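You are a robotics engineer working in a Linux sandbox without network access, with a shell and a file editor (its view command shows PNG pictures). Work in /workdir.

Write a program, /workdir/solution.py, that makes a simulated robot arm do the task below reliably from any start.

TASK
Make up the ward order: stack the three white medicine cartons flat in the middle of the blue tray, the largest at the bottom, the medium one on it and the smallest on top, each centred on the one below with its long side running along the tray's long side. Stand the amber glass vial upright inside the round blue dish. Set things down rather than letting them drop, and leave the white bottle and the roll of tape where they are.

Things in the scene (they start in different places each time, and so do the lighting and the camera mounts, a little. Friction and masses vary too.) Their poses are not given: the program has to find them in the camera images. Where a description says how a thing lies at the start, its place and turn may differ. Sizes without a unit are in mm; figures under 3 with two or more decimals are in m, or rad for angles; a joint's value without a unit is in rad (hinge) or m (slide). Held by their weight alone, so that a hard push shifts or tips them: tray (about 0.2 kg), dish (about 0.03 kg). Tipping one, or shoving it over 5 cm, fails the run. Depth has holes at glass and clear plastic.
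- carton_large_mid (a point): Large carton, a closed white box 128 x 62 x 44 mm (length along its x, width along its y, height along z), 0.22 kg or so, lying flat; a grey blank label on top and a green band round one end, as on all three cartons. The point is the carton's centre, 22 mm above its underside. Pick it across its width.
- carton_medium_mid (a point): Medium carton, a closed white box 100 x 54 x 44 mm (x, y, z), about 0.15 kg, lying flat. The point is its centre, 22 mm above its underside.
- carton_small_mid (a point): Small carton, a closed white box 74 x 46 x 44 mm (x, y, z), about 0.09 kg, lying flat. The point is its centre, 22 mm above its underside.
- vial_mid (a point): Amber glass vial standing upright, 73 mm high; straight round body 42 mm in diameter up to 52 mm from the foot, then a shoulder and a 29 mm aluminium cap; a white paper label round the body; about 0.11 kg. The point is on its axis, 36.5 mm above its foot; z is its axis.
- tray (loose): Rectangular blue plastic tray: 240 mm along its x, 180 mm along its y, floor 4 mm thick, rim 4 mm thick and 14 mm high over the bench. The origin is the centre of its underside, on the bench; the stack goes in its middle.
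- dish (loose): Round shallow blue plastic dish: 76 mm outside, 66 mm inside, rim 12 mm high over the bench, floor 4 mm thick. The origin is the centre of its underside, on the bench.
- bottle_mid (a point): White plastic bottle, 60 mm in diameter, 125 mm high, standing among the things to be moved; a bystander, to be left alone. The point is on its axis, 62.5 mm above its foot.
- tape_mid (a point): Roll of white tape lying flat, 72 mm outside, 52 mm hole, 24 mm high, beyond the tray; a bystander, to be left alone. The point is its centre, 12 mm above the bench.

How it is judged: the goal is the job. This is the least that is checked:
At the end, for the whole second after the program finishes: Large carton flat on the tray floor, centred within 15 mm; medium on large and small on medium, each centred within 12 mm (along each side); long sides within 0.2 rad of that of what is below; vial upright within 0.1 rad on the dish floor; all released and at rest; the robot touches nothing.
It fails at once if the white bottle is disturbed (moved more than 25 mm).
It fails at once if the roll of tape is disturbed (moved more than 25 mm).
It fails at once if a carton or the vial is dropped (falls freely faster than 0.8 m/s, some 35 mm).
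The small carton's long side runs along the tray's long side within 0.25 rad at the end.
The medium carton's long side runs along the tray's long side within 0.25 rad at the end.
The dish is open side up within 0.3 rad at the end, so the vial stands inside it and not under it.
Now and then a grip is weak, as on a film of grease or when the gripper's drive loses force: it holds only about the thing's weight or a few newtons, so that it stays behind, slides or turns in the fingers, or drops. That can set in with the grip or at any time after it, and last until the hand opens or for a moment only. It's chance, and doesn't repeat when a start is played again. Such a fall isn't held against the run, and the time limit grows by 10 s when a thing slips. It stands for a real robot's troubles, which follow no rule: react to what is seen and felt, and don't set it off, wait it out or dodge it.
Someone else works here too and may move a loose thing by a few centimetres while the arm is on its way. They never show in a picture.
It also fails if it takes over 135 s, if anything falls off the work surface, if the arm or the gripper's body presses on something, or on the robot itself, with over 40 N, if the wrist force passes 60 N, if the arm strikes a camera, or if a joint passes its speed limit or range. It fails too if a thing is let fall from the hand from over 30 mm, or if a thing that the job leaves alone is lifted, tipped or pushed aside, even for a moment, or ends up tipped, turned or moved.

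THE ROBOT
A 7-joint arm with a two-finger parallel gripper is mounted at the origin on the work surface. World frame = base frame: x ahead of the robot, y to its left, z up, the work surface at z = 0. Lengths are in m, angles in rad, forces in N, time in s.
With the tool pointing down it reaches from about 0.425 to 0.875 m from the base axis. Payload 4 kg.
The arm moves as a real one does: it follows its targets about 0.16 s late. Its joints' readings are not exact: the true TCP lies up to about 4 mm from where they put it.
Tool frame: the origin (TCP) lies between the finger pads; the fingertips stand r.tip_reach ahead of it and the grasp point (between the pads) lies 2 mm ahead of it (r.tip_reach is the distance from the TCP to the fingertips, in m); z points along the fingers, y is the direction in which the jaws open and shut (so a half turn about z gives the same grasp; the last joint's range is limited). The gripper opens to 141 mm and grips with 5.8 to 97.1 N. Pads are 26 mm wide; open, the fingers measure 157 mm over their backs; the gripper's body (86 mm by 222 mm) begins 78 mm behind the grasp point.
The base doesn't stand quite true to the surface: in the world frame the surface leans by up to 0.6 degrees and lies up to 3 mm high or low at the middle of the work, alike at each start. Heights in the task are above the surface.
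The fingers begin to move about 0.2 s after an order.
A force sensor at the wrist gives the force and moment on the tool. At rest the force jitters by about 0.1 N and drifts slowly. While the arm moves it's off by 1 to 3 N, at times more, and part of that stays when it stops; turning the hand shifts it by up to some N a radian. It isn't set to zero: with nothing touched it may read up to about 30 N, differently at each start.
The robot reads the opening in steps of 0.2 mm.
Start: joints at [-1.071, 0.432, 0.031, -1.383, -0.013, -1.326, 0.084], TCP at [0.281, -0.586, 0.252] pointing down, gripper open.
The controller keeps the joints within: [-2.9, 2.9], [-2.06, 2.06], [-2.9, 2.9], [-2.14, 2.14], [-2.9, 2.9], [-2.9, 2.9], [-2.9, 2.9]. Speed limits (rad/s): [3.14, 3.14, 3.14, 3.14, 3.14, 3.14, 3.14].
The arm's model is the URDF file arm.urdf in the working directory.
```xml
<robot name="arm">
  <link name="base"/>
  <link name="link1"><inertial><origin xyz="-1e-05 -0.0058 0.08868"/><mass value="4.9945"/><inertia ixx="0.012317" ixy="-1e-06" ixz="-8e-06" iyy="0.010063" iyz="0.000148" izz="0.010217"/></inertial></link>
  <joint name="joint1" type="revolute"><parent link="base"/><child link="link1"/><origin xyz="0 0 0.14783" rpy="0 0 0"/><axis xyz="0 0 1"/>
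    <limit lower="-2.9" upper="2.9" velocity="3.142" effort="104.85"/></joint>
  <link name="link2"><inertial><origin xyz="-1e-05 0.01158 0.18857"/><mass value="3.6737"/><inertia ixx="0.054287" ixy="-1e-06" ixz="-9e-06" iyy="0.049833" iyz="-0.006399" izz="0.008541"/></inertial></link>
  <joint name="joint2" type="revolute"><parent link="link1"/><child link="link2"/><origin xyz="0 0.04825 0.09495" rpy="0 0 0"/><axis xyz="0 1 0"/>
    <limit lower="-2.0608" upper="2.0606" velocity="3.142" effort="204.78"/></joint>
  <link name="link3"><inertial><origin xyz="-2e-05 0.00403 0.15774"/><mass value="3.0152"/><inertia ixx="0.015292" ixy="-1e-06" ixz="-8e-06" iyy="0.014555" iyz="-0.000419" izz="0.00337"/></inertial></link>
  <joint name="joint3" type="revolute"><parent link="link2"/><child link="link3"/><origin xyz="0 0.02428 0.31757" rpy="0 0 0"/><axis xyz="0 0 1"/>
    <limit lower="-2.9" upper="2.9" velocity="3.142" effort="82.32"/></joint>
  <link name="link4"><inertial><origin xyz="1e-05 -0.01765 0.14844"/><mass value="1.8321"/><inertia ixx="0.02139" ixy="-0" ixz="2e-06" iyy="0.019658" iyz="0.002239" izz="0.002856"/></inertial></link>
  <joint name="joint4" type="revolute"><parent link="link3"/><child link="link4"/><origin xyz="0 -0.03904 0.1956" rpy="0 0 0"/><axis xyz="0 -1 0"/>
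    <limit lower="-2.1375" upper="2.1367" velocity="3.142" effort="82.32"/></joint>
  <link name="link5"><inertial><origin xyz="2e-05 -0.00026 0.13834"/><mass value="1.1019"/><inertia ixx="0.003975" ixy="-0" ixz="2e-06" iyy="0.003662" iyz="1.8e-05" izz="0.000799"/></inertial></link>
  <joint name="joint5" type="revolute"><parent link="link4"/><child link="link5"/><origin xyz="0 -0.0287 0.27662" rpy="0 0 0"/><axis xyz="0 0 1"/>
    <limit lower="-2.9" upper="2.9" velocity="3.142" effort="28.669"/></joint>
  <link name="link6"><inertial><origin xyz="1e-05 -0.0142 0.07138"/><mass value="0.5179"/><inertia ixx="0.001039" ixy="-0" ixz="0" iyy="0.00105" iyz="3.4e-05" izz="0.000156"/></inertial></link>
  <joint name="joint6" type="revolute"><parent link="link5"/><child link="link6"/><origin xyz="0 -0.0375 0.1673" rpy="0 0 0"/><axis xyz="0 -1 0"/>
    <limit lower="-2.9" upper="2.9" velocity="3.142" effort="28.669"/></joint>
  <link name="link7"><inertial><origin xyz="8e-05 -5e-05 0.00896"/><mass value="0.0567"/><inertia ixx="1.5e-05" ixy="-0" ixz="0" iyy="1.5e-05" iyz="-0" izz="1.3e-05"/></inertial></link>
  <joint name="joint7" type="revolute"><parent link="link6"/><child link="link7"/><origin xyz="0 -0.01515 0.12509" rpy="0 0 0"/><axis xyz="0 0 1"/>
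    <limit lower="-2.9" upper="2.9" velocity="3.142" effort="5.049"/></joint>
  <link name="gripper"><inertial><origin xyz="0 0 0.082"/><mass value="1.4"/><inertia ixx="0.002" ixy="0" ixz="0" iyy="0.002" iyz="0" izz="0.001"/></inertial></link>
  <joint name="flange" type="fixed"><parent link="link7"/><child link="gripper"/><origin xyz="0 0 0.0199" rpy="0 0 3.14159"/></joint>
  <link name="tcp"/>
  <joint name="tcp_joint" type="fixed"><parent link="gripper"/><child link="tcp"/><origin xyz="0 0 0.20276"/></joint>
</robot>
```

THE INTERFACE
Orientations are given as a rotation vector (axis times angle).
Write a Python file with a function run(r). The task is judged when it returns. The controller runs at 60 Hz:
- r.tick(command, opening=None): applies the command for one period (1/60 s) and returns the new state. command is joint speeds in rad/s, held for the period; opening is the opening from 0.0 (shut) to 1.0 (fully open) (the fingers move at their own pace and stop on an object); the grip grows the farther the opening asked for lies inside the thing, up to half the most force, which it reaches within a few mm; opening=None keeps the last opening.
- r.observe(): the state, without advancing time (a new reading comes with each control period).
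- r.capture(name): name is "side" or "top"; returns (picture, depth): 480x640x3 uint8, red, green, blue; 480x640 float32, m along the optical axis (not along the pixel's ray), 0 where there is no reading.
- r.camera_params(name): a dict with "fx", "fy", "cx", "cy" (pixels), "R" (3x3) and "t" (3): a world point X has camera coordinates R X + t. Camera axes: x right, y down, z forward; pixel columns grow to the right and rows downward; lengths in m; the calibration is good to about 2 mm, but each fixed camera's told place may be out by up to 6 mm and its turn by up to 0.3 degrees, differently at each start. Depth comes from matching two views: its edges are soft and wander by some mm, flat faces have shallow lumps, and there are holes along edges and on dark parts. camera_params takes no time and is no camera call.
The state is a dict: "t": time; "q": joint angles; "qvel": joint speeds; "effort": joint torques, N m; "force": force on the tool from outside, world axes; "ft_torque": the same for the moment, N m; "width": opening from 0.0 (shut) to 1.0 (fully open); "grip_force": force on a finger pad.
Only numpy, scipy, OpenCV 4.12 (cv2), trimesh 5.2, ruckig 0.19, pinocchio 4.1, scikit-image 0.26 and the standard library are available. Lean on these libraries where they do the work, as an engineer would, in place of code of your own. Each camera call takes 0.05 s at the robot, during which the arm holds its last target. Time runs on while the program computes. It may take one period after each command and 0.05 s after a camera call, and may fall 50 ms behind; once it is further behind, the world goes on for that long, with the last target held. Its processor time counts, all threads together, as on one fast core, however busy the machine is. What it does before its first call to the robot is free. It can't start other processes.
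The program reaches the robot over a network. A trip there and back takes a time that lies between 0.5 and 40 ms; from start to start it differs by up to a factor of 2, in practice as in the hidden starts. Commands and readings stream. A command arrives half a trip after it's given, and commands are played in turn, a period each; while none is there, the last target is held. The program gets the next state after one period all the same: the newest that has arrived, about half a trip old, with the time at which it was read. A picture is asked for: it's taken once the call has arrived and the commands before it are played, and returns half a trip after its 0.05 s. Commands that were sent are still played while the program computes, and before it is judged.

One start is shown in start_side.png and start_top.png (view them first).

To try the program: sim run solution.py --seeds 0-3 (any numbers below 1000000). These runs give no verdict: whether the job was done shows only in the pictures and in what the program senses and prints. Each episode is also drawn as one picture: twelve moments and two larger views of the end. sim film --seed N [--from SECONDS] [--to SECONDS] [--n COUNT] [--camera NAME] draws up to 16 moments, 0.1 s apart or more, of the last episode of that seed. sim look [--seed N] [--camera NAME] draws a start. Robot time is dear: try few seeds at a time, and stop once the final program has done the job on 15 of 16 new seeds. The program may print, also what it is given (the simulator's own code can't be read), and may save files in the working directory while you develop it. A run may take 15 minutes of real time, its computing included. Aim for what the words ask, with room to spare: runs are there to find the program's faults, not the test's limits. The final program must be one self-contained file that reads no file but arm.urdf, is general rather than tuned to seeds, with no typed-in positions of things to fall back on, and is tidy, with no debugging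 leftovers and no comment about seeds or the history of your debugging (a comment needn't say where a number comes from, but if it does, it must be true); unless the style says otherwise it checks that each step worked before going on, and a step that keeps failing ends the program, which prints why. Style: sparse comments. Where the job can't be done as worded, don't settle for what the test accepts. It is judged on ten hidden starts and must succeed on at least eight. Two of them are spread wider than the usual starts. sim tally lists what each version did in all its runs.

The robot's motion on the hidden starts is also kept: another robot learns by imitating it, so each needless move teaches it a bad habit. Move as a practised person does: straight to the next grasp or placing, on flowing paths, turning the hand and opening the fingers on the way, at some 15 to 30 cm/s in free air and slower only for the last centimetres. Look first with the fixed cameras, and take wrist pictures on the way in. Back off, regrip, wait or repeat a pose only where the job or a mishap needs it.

View /workdir/start_side.png

View /workdir/start_top.png

```bash
cd /workdir; ls -la; sim --help; sim run --help; nproc; python3 --version; diff <(cat arm.urdf) /dev/null | head -5
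```

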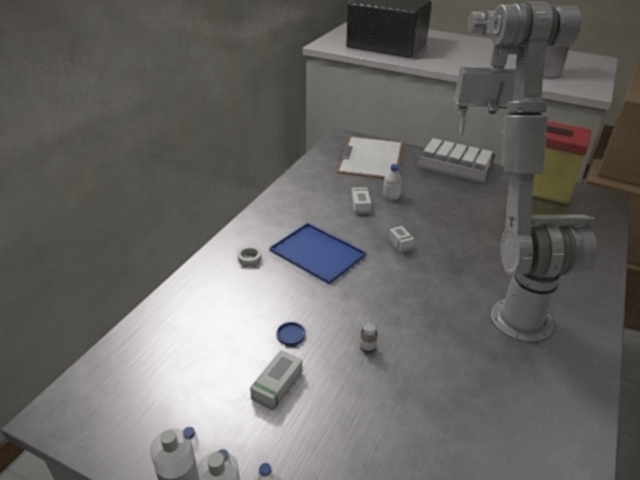

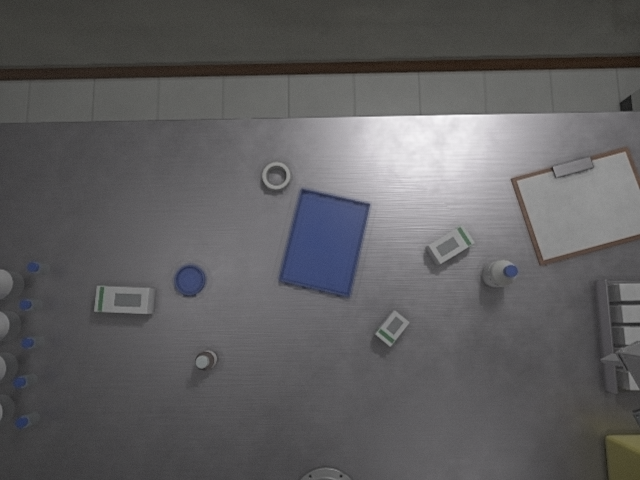

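```text
total 712
drwxr-xr-x  3 agent agent   4096 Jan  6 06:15 .
drwxr-xr-x 23 root  root    4096 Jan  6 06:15 ..
-rw-r--r--  1 agent agent   3473 Jan  1  1970 arm.urdf
drwxr-xr-x  2 agent agent   4096 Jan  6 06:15 pics
-rw-r--r--  1 agent agent 363703 Jan  1  1970 start_side.png
-rw-r--r--  1 agent agent 347463 Jan  1  1970 start_top.png
usage: sim [-h] {run,look,film,tally} ...

positional arguments:
  {run,look,film,tally}

options:
  -h, --help            show this help message and exit
usage: sim run [-h] [--seeds SEEDS] [--film] program

positional arguments:
  program

options:
  -h, --help     show this help message and exit
  --seeds SEEDS
  --film
4
Python 3.13.15
1,28d0
< <robot name="arm">
<   <link name="base"/>
<   <link name="link1"><inertial><origin xyz="-1e-05 -0.0058 0.08868"/><mass value="4.9945"/><inertia ixx="0.012317" ixy="-1e-06" ixz="-8e-06" iyy="0.010063" iyz="0.000148" izz="0.010217"/></inertial></link>
<   <joint name="joint1" type="revolute"><parent link="base"/><child link="link1"/><origin xyz="0 0 0.14783" rpy="0 0 0"/><axis xyz="0 0 1"/>
```

```bash
cd /workdir; mkdir -p data dev; cat > dev/grab.py <<'E'
import numpy as np, pickle, os, time
def run(r):
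    d={'s':r.observe(),'tip':r.tip_reach}
    for n in ('top','side'):
        d[n]=[r.capture(n) for _ in range(3)]; d[n+'_p']=r.camera_params(n)
    d['s2']=r.observe()
    i=len(os.listdir('data'))
    pickle.dump(d,open(f'data/g{time.time_ns()}.pkl','wb'))
    print(d['s'],d['tip'],d['top_p'],d['side_p'],d['s2']['t'], dir(r))
E
sim run dev/grab.py --seeds 0-1; ls data pics; sim look --help; sim film --help; sim tally
```

```text
seed 0: ran (1.6 s)
  peaks (forces smoothed over 0.04 s; joint_speed as a share of its limit): {'wrist_N': 0.01, 'joint_speed': 0.0}
  printed:
    {'t': 0.0, 'q': array([-1.07268437,  0.43251012,  0.03427444, -1.38340584, -0.01322866,
           -1.32360716,  0.08572279]), 'qvel': array([-7.24329117e-04, -6.05167349e-04, -2.43453547e-04,  4.98862152e-04,
           -9.20132432e-05,  7.88473333e-04, -1.71664440e-04]), 'effort': array([-2.92182987e-01, -4.44992110e+01, -1.91457752e+00,  1.87925574e+01,
           -1.61171682e+00, -1.87001153e-01,  2.04758945e-02]), 'force': array([ 2.8613207 ,  5.20100076, -8.69263715]), 'ft_torque': array([ 0.16134784, -0.0142549 ,  0.04272931]), 'grip_force': 0.0, 'width': 1.0006831767719897} 0.014 {'fx': 482.20909743747217, 'fy': 482.20909743747217, 'cx': 322.75697271910155, 'cy': 240.1575872743086, 'R': array([[-0.007344  , -0.99994714,  0.00719634],
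           [-0.98875398,  0.00618644, -0.14942318],
           [ 0.14937076, -0.00821278, -0.98874715]]), 't': array([-0.01200898,  0.61529827,  1.11388415])} {'fx': 542.5193979658819, 'fy': 542.5193979658819, 'cx': 326.0082161364204, 'cy': 237.1832289124357, 'R': array([[-0.89052803, -0.45473608,  0.0132261 ],
           [-0.27549313,  0.51591739, -0.81113056],
           [ 0.36202676, -0.72597819, -0.58471556]]), 't': array([0.5378157 , 0.22354043, 1.4228179 ])} 0.3 ['IKError', '__class__', '__delattr__', '__dict__', '__dir__', '__doc__', '__eq__', '__format__', '__ge__', '__getattribute__', '__getstate__', '__gt__', '__hash__', '__init__', '__init_subclass__', '__le__', '__lt__', '__module__', '__ne__', '__new__', '__reduce__', '__reduce_ex__', '__repr__', '__setattr__', '__sizeof__', '__str__', '__subclasshook__', '__weakref__', 'camera_params', 'capture', 'observe', 'tick', 'tip_reach']
seed 1: ran (1.61 s)
  peaks (forces smoothed over 0.04 s; joint_speed as a share of its limit): {'wrist_N': 0.01, 'joint_speed': 0.0}
  printed:
    {'t': 0.0, 'q': array([-1.0726638 ,  0.43252897,  0.03424576, -1.38342631, -0.01322285,
           -1.32355275,  0.08568214]), 'qvel': array([-6.33577018e-04, -3.74689510e-04,  9.40583847e-04,  1.03574712e-03,
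           -1.41110296e-05,  3.17399087e-04,  6.13546391e-06]), 'effort': array([-2.90421600e-01, -4.44861046e+01, -1.90827680e+00,  1.88081591e+01,
           -1.60004182e+00, -1.81967380e-01,  2.02706836e-02]), 'force': array([ 0.69205876, -5.171062  , -2.2472555 ]), 'ft_torque': array([ 0.01440433, -0.00538438, -0.00025274]), 'grip_force': 0.0, 'width': 1.0006831767719897} 0.014 {'fx': 482.20909743747217, 'fy': 482.20909743747217, 'cx': 322.75697271910155, 'cy': 240.1575872743086, 'R': array([[-0.01995429, -0.99979986,  0.0014353 ],
           [-0.9872127 ,  0.01947595, -0.15821432],
           [ 0.1581547 , -0.004574  , -0.98740375]]), 't': array([0.01074158, 0.61091264, 1.13190904])} {'fx': 542.5193979658819, 'fy': 542.5193979658819, 'cx': 326.0082161364204, 'cy': 237.1832289124357, 'R': array([[-0.90249753, -0.43023415, -0.01991932],
           [-0.23871499,  0.53817417, -0.80832154],
           [ 0.3584876 , -0.72475316, -0.5884042 ]]), 't': array([0.54902201, 0.19762959, 1.44425442])} 0.3083 ['IKError', '__class__', '__delattr__', '__dict__', '__dir__', '__doc__', '__eq__', '__format__', '__ge__', '__getattribute__', '__getstate__', '__gt__', '__hash__', '__init__', '__init_subclass__', '__le__', '__lt__', '__module__', '__ne__', '__new__', '__reduce__', '__reduce_ex__', '__repr__', '__setattr__', '__sizeof__', '__str__', '__subclasshook__', '__weakref__', 'camera_params', 'capture', 'observe', 'tick', 'tip_reach']
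2 run
data:
g1799216167877487933.pkl
g1799216168210505184.pkl

pics:
usage: sim look [-h] [--seed SEED] [--camera CAMERA]

options:
  -h, --help       show this help message and exit
  --seed SEED
  --camera CAMERA
usage: sim film [-h] [--seed SEED] [--from START] [--to STOP] [--n N]
                [--camera CAMERA]

options:
  -h, --help       show this help message and exit
  --seed SEED
  --from START
  --to STOP
  --n N
  --camera CAMERA
version 1, dev/grab.py: 2 runs, on seeds 0-1; peak wrist force 0 N, highest fall 0 mm, largest shift of a thing to be left alone 0 mm
The program as it stands hasn't run.
```

```bash
cd /workdir; sed -i '/print(/d' dev/grab.py; sim run dev/grab.py --seeds 2-15 | grep -c ran; ls pics; cat > dev/load.py <<'E'
import pickle,glob,numpy as np
def load(): return [pickle.load(open(f,'rb')) for f in sorted(glob.glob('/workdir/data/g*.pkl'))]
E
cd dev; python3 -c "
from load import *
import cv2
D=load()
for k in range(2):
  ims=[d['top'][0][0][:,:,::-1] for d in D[k*8:k*8+8]]+[D[k*8]['side'][0][0][:,:,::-1]]
  cv2.imwrite(f'm{k}.png',np.vstack([np.hstack(ims[i*3:i*3+3]) for i in range(3)]))
"
```

View /workdir/dev/m0.png

View /workdir/dev/m1.png

```text
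14
```

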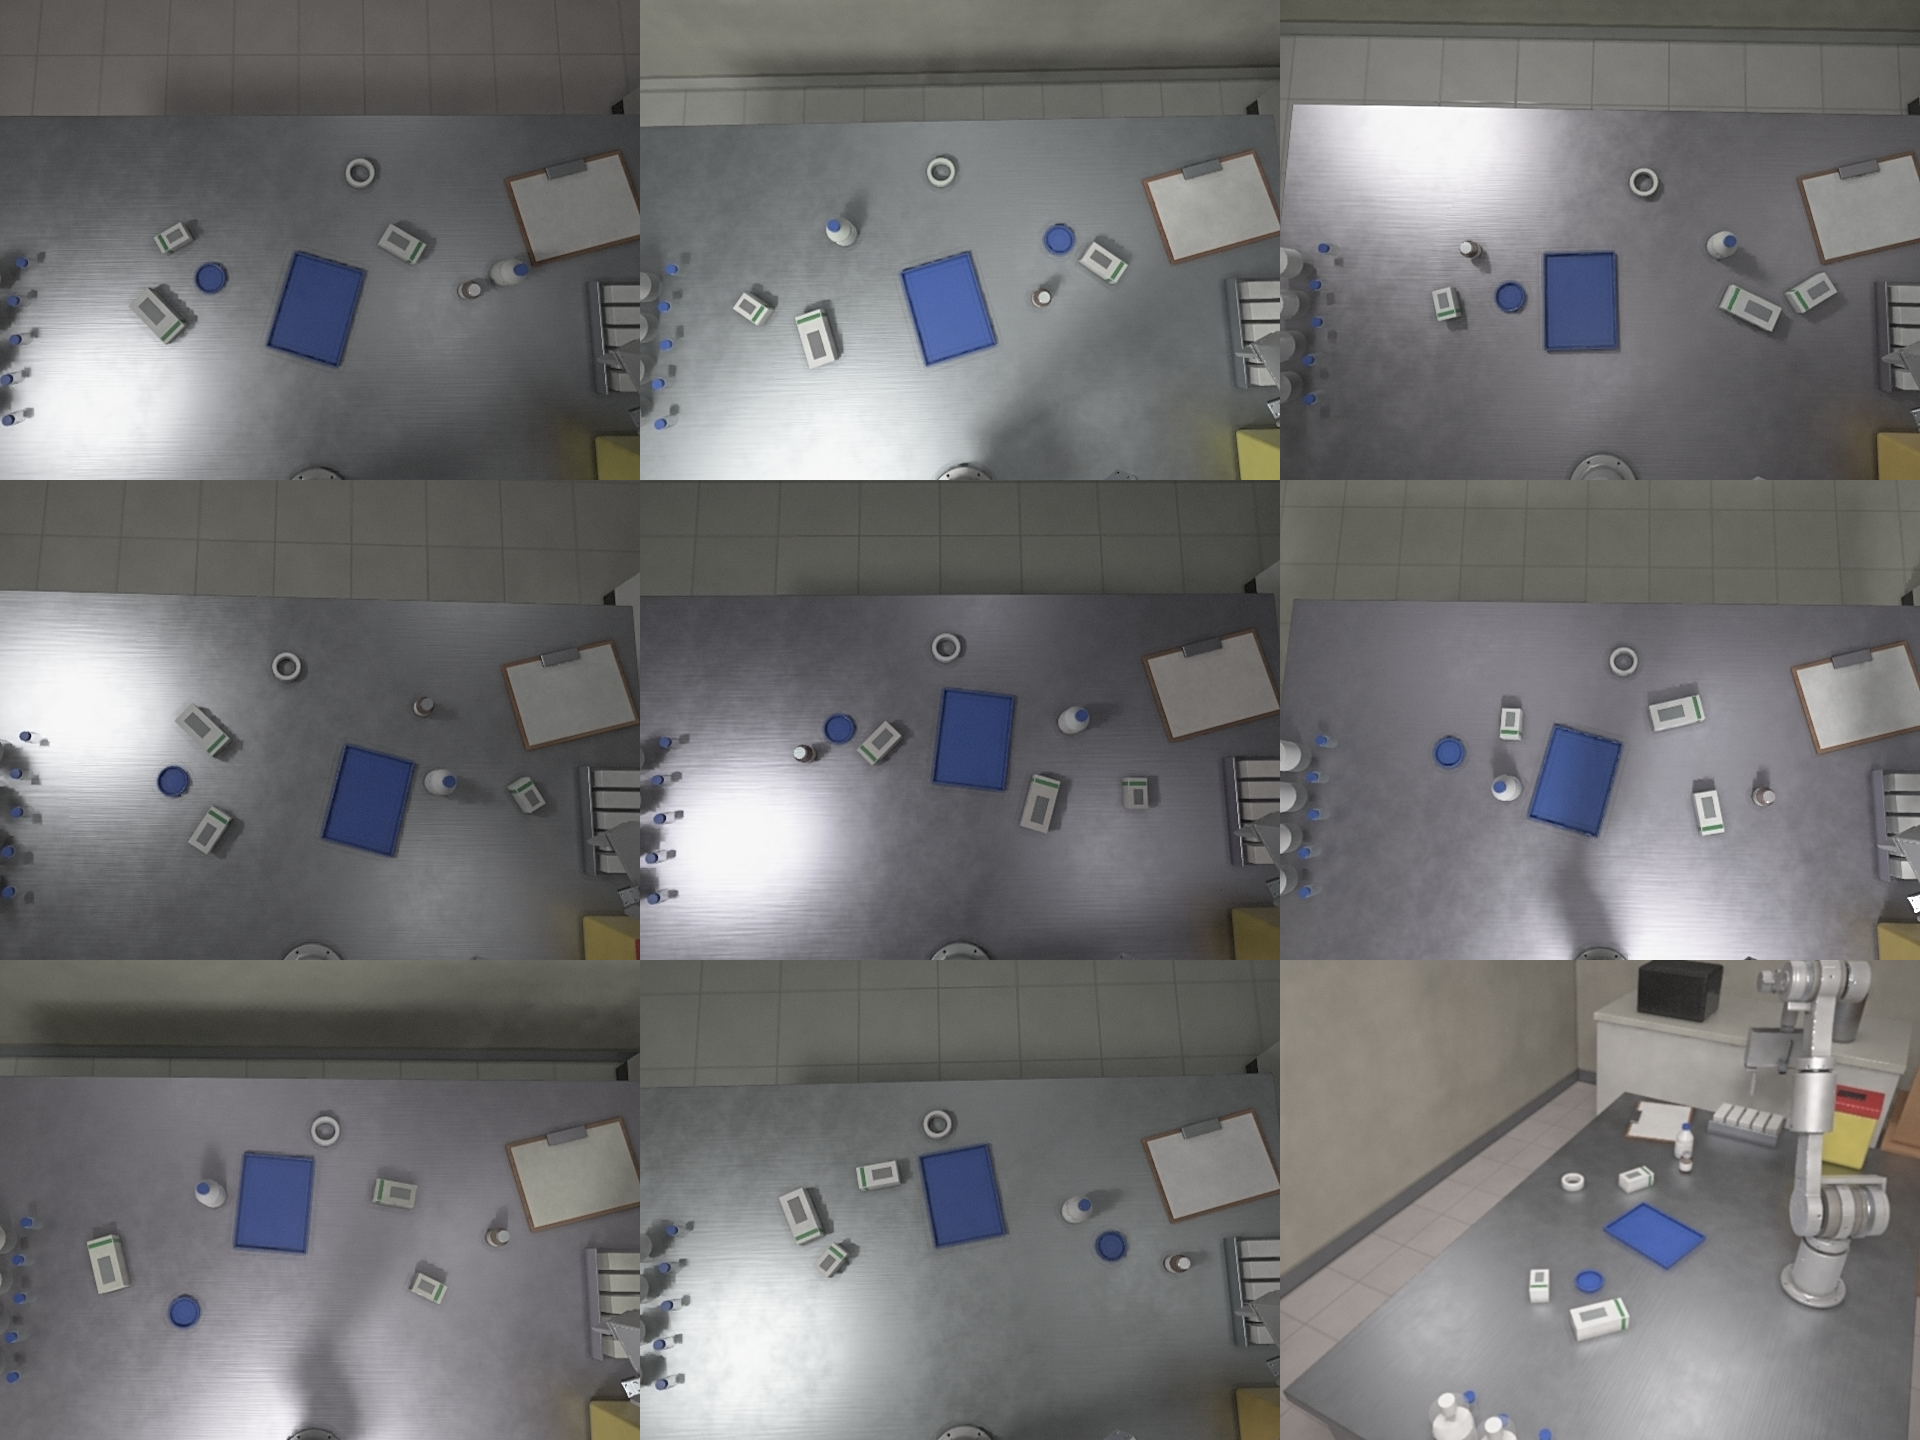

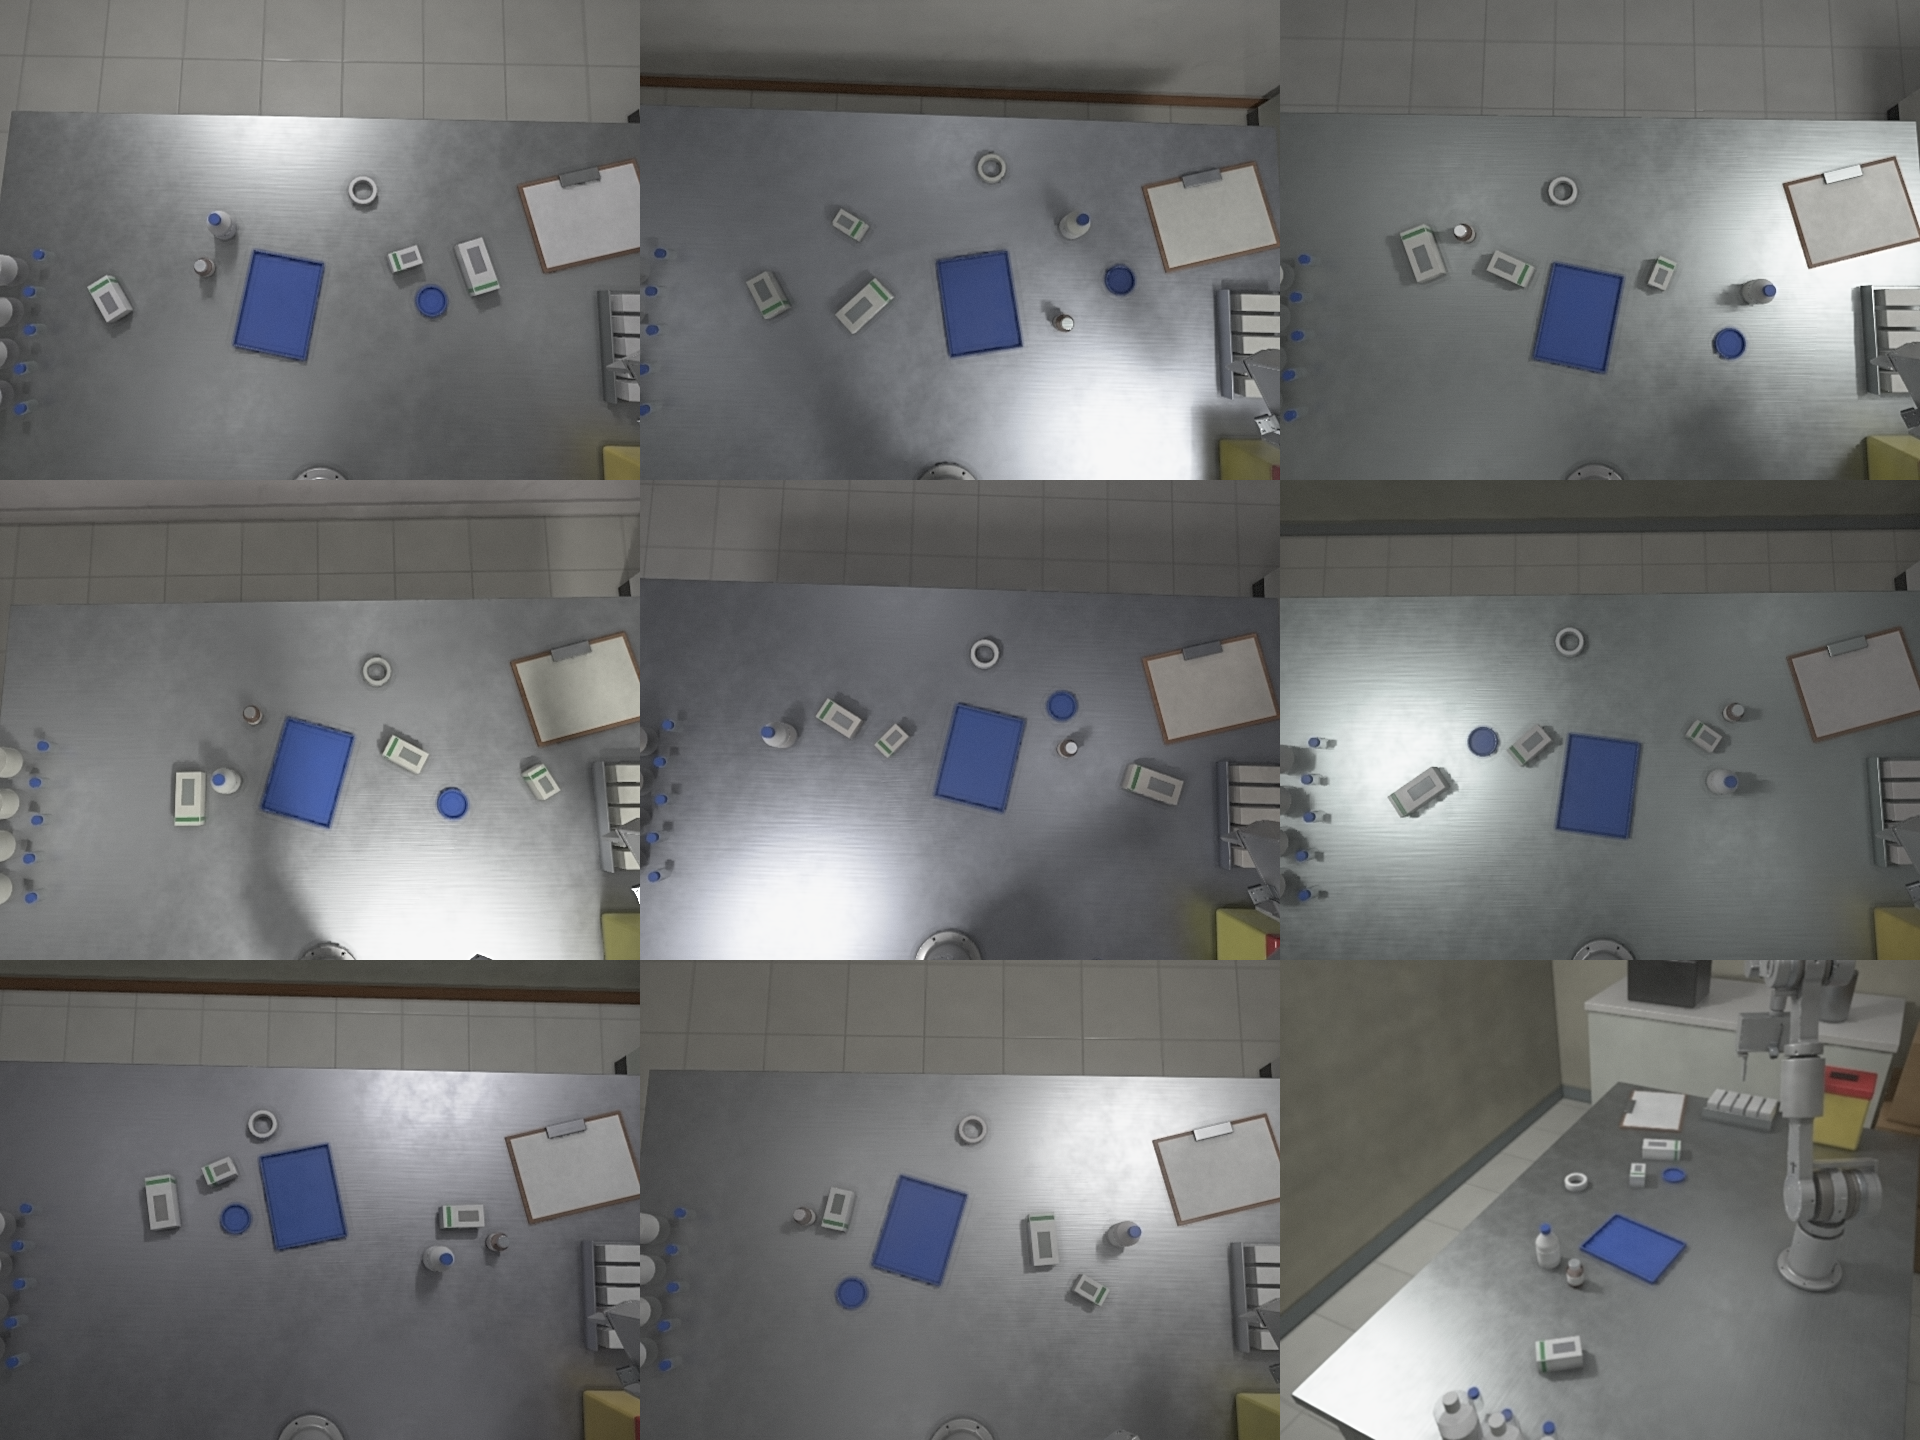

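```bash
cd /workdir/dev; cat >> load.py <<'E'
def cloud(depth,p):
    v,u=np.mgrid[:480,:640]
    X=np.stack([(u-p['cx'])/p['fx']*depth,(v-p['cy'])/p['fy']*depth,depth],-1)
    return (X-p['t'])@p['R']
E
python3 -c "
from load import *
import cv2
D=load()
for d in D:
  for n in ('top','side'):
    P=cloud(d[n][0][1],d[n+'_p']); m=(d[n][0][1]>0)&(P[...,0]>.25)&(P[...,0]<.85)&(abs(P[...,1])<.55)&(abs(P[...,2])<.025)
    Q=P[m]
    for i in range(4):
      A=np.c_[Q[:,0]-.55,Q[:,1],np.ones(len(Q))];c=np.linalg.lstsq(A,Q[:,2],rcond=None)[0];e=Q[:,2]-A@c;Q=Q[abs(e)<2.5*e.std()]
    p=d[n+'_p'];print(n,np.round(c*1e3,1),round(e.std()*1e3,2),np.round(-p['R'].T@p['t'],3),end=' | ')
  a,b=d['top'][0][1],d['top'][1][1];print(np.median(abs(a-b)[(a>0)&(b>0)]))
d=D[11];rows=[]
for n,sl in(('top',np.s_[160:380,140:600]),('side',np.s_[160:380,100:560])):
  P=cloud(d[n][0][1],d[n+'_p']);h=cv2.applyColorMap(np.clip((P[...,2]+.01)/.1*255,0,255).astype('u1'),cv2.COLORMAP_TURBO);h[d[n][0][1]==0]=0
  rows+=[h[sl],d[n][0][0][sl][...,::-1]]
cv2.imwrite('a.png',cv2.resize(np.vstack(rows[:2]),None,fx=3.5,fy=3.5,interpolation=0))
cv2.imwrite('b.png',cv2.resize(np.vstack(rows[2:]),None,fx=3.5,fy=3.5,interpolation=0))
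"
```

View /workdir/dev/a.png

View /workdir/dev/b.png

```text
top [ 3.4 -4.1 -0.1] 3.13 [ 0.442 -0.007  1.193] | side [-2.1 -2.7 -8.1] 4.18 [0.025 1.162 1.006] | 0.0029792786
top [ 2.5 -0.8  0.3] 3.22 [0.424 0.004 1.214] | side [ 0.5 -7.4 -4.5] 4.46 [0.025 1.177 1.02 ] | 0.0030782819
top [ 3.1 -8.6 -2.3] 3.27 [0.449 0.004 1.221] | side [  4.1 -11.6   1.6] 3.97 [0.005 1.186 1.007] | 0.0030733347
top [ 7.1 -5.4  3.4] 3.2 [0.436 0.021 1.22 ] | side [  7.1  -6.9 -11.4] 4.29 [0.021 1.181 1.042] | 0.003089428
top [ 5.2 -4.7 -5.6] 3.16 [0.434 0.016 1.205] | side [ 6.3 -3.7 -2.1] 4.02 [0.008 1.173 1.026] | 0.0030550957
top [ 2.7 -5.1 -8.8] 3.29 [ 0.425 -0.009  1.218] | side [ 1.3 -3.7 -9.1] 4.07 [0.04  1.15  1.035] | 0.0031739473
top [ 6.8 -9.3 -0. ] 3.19 [ 0.461 -0.01   1.208] | side [10.6 -5.8 -6.6] 4.38 [0.026 1.163 1.019] | 0.0030295253
top [ 7.  -6.5 -0.8] 3.14 [0.435 0.003 1.219] | side [  4.5  -1.8 -18.5] 3.6 [0.038 1.179 1.029] | 0.0031431913
top [ 8.6 -6.2 -6.7] 3.23 [ 0.421 -0.005  1.198] | side [ 5.4 -7.6 -3.8] 4.17 [0.007 1.158 1.027] | 0.0030778646
top [ 4.1 -5.7 -2.2] 3.15 [0.456 0.012 1.21 ] | side [ 1.9 -8.9 -4.1] 4.33 [0.04  1.164 1.045] | 0.0030107498
top [ 6.6 -2.2 -4.1] 3.24 [0.444 0.011 1.208] | side [-0.1 -6.9 -1. ] 4.54 [0.008 1.181 1.038] | 0.0030868053
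top [ 1.2 -6.4 -2.8] 3.28 [ 0.431 -0.004  1.225] | side [ 4.1 -5.8 -4.2] 4.1 [0.032 1.16  1.049] | 0.003189683
top [ 4.1 -2.3 -6.3] 3.16 [ 0.461 -0.006  1.225] | side [ 4.3 -2.4 -9.4] 4.27 [0.042 1.181 1.045] | 0.0031021833
top [ 8.2 -5.  10.3] 3.17 [4.590e-01 1.000e-03 1.221e+00] | side [-2.8 -5.7  0.8] 4.43 [0.012 1.169 1.037] | 0.0030392408
top [ 5.3 -6.2  7.7] 3.17 [0.455 0.004 1.212] | side [ 8.  -5.5 -2.3] 4.3 [0.017 1.159 1.024] | 0.00301826
top [ 2.4 -2.9  3.3] 3.28 [0.432 0.008 1.22 ] | side [ 1.6 -5.4 -8.6] 4.15 [0.02  1.174 1.036] | 0.0030821562
```

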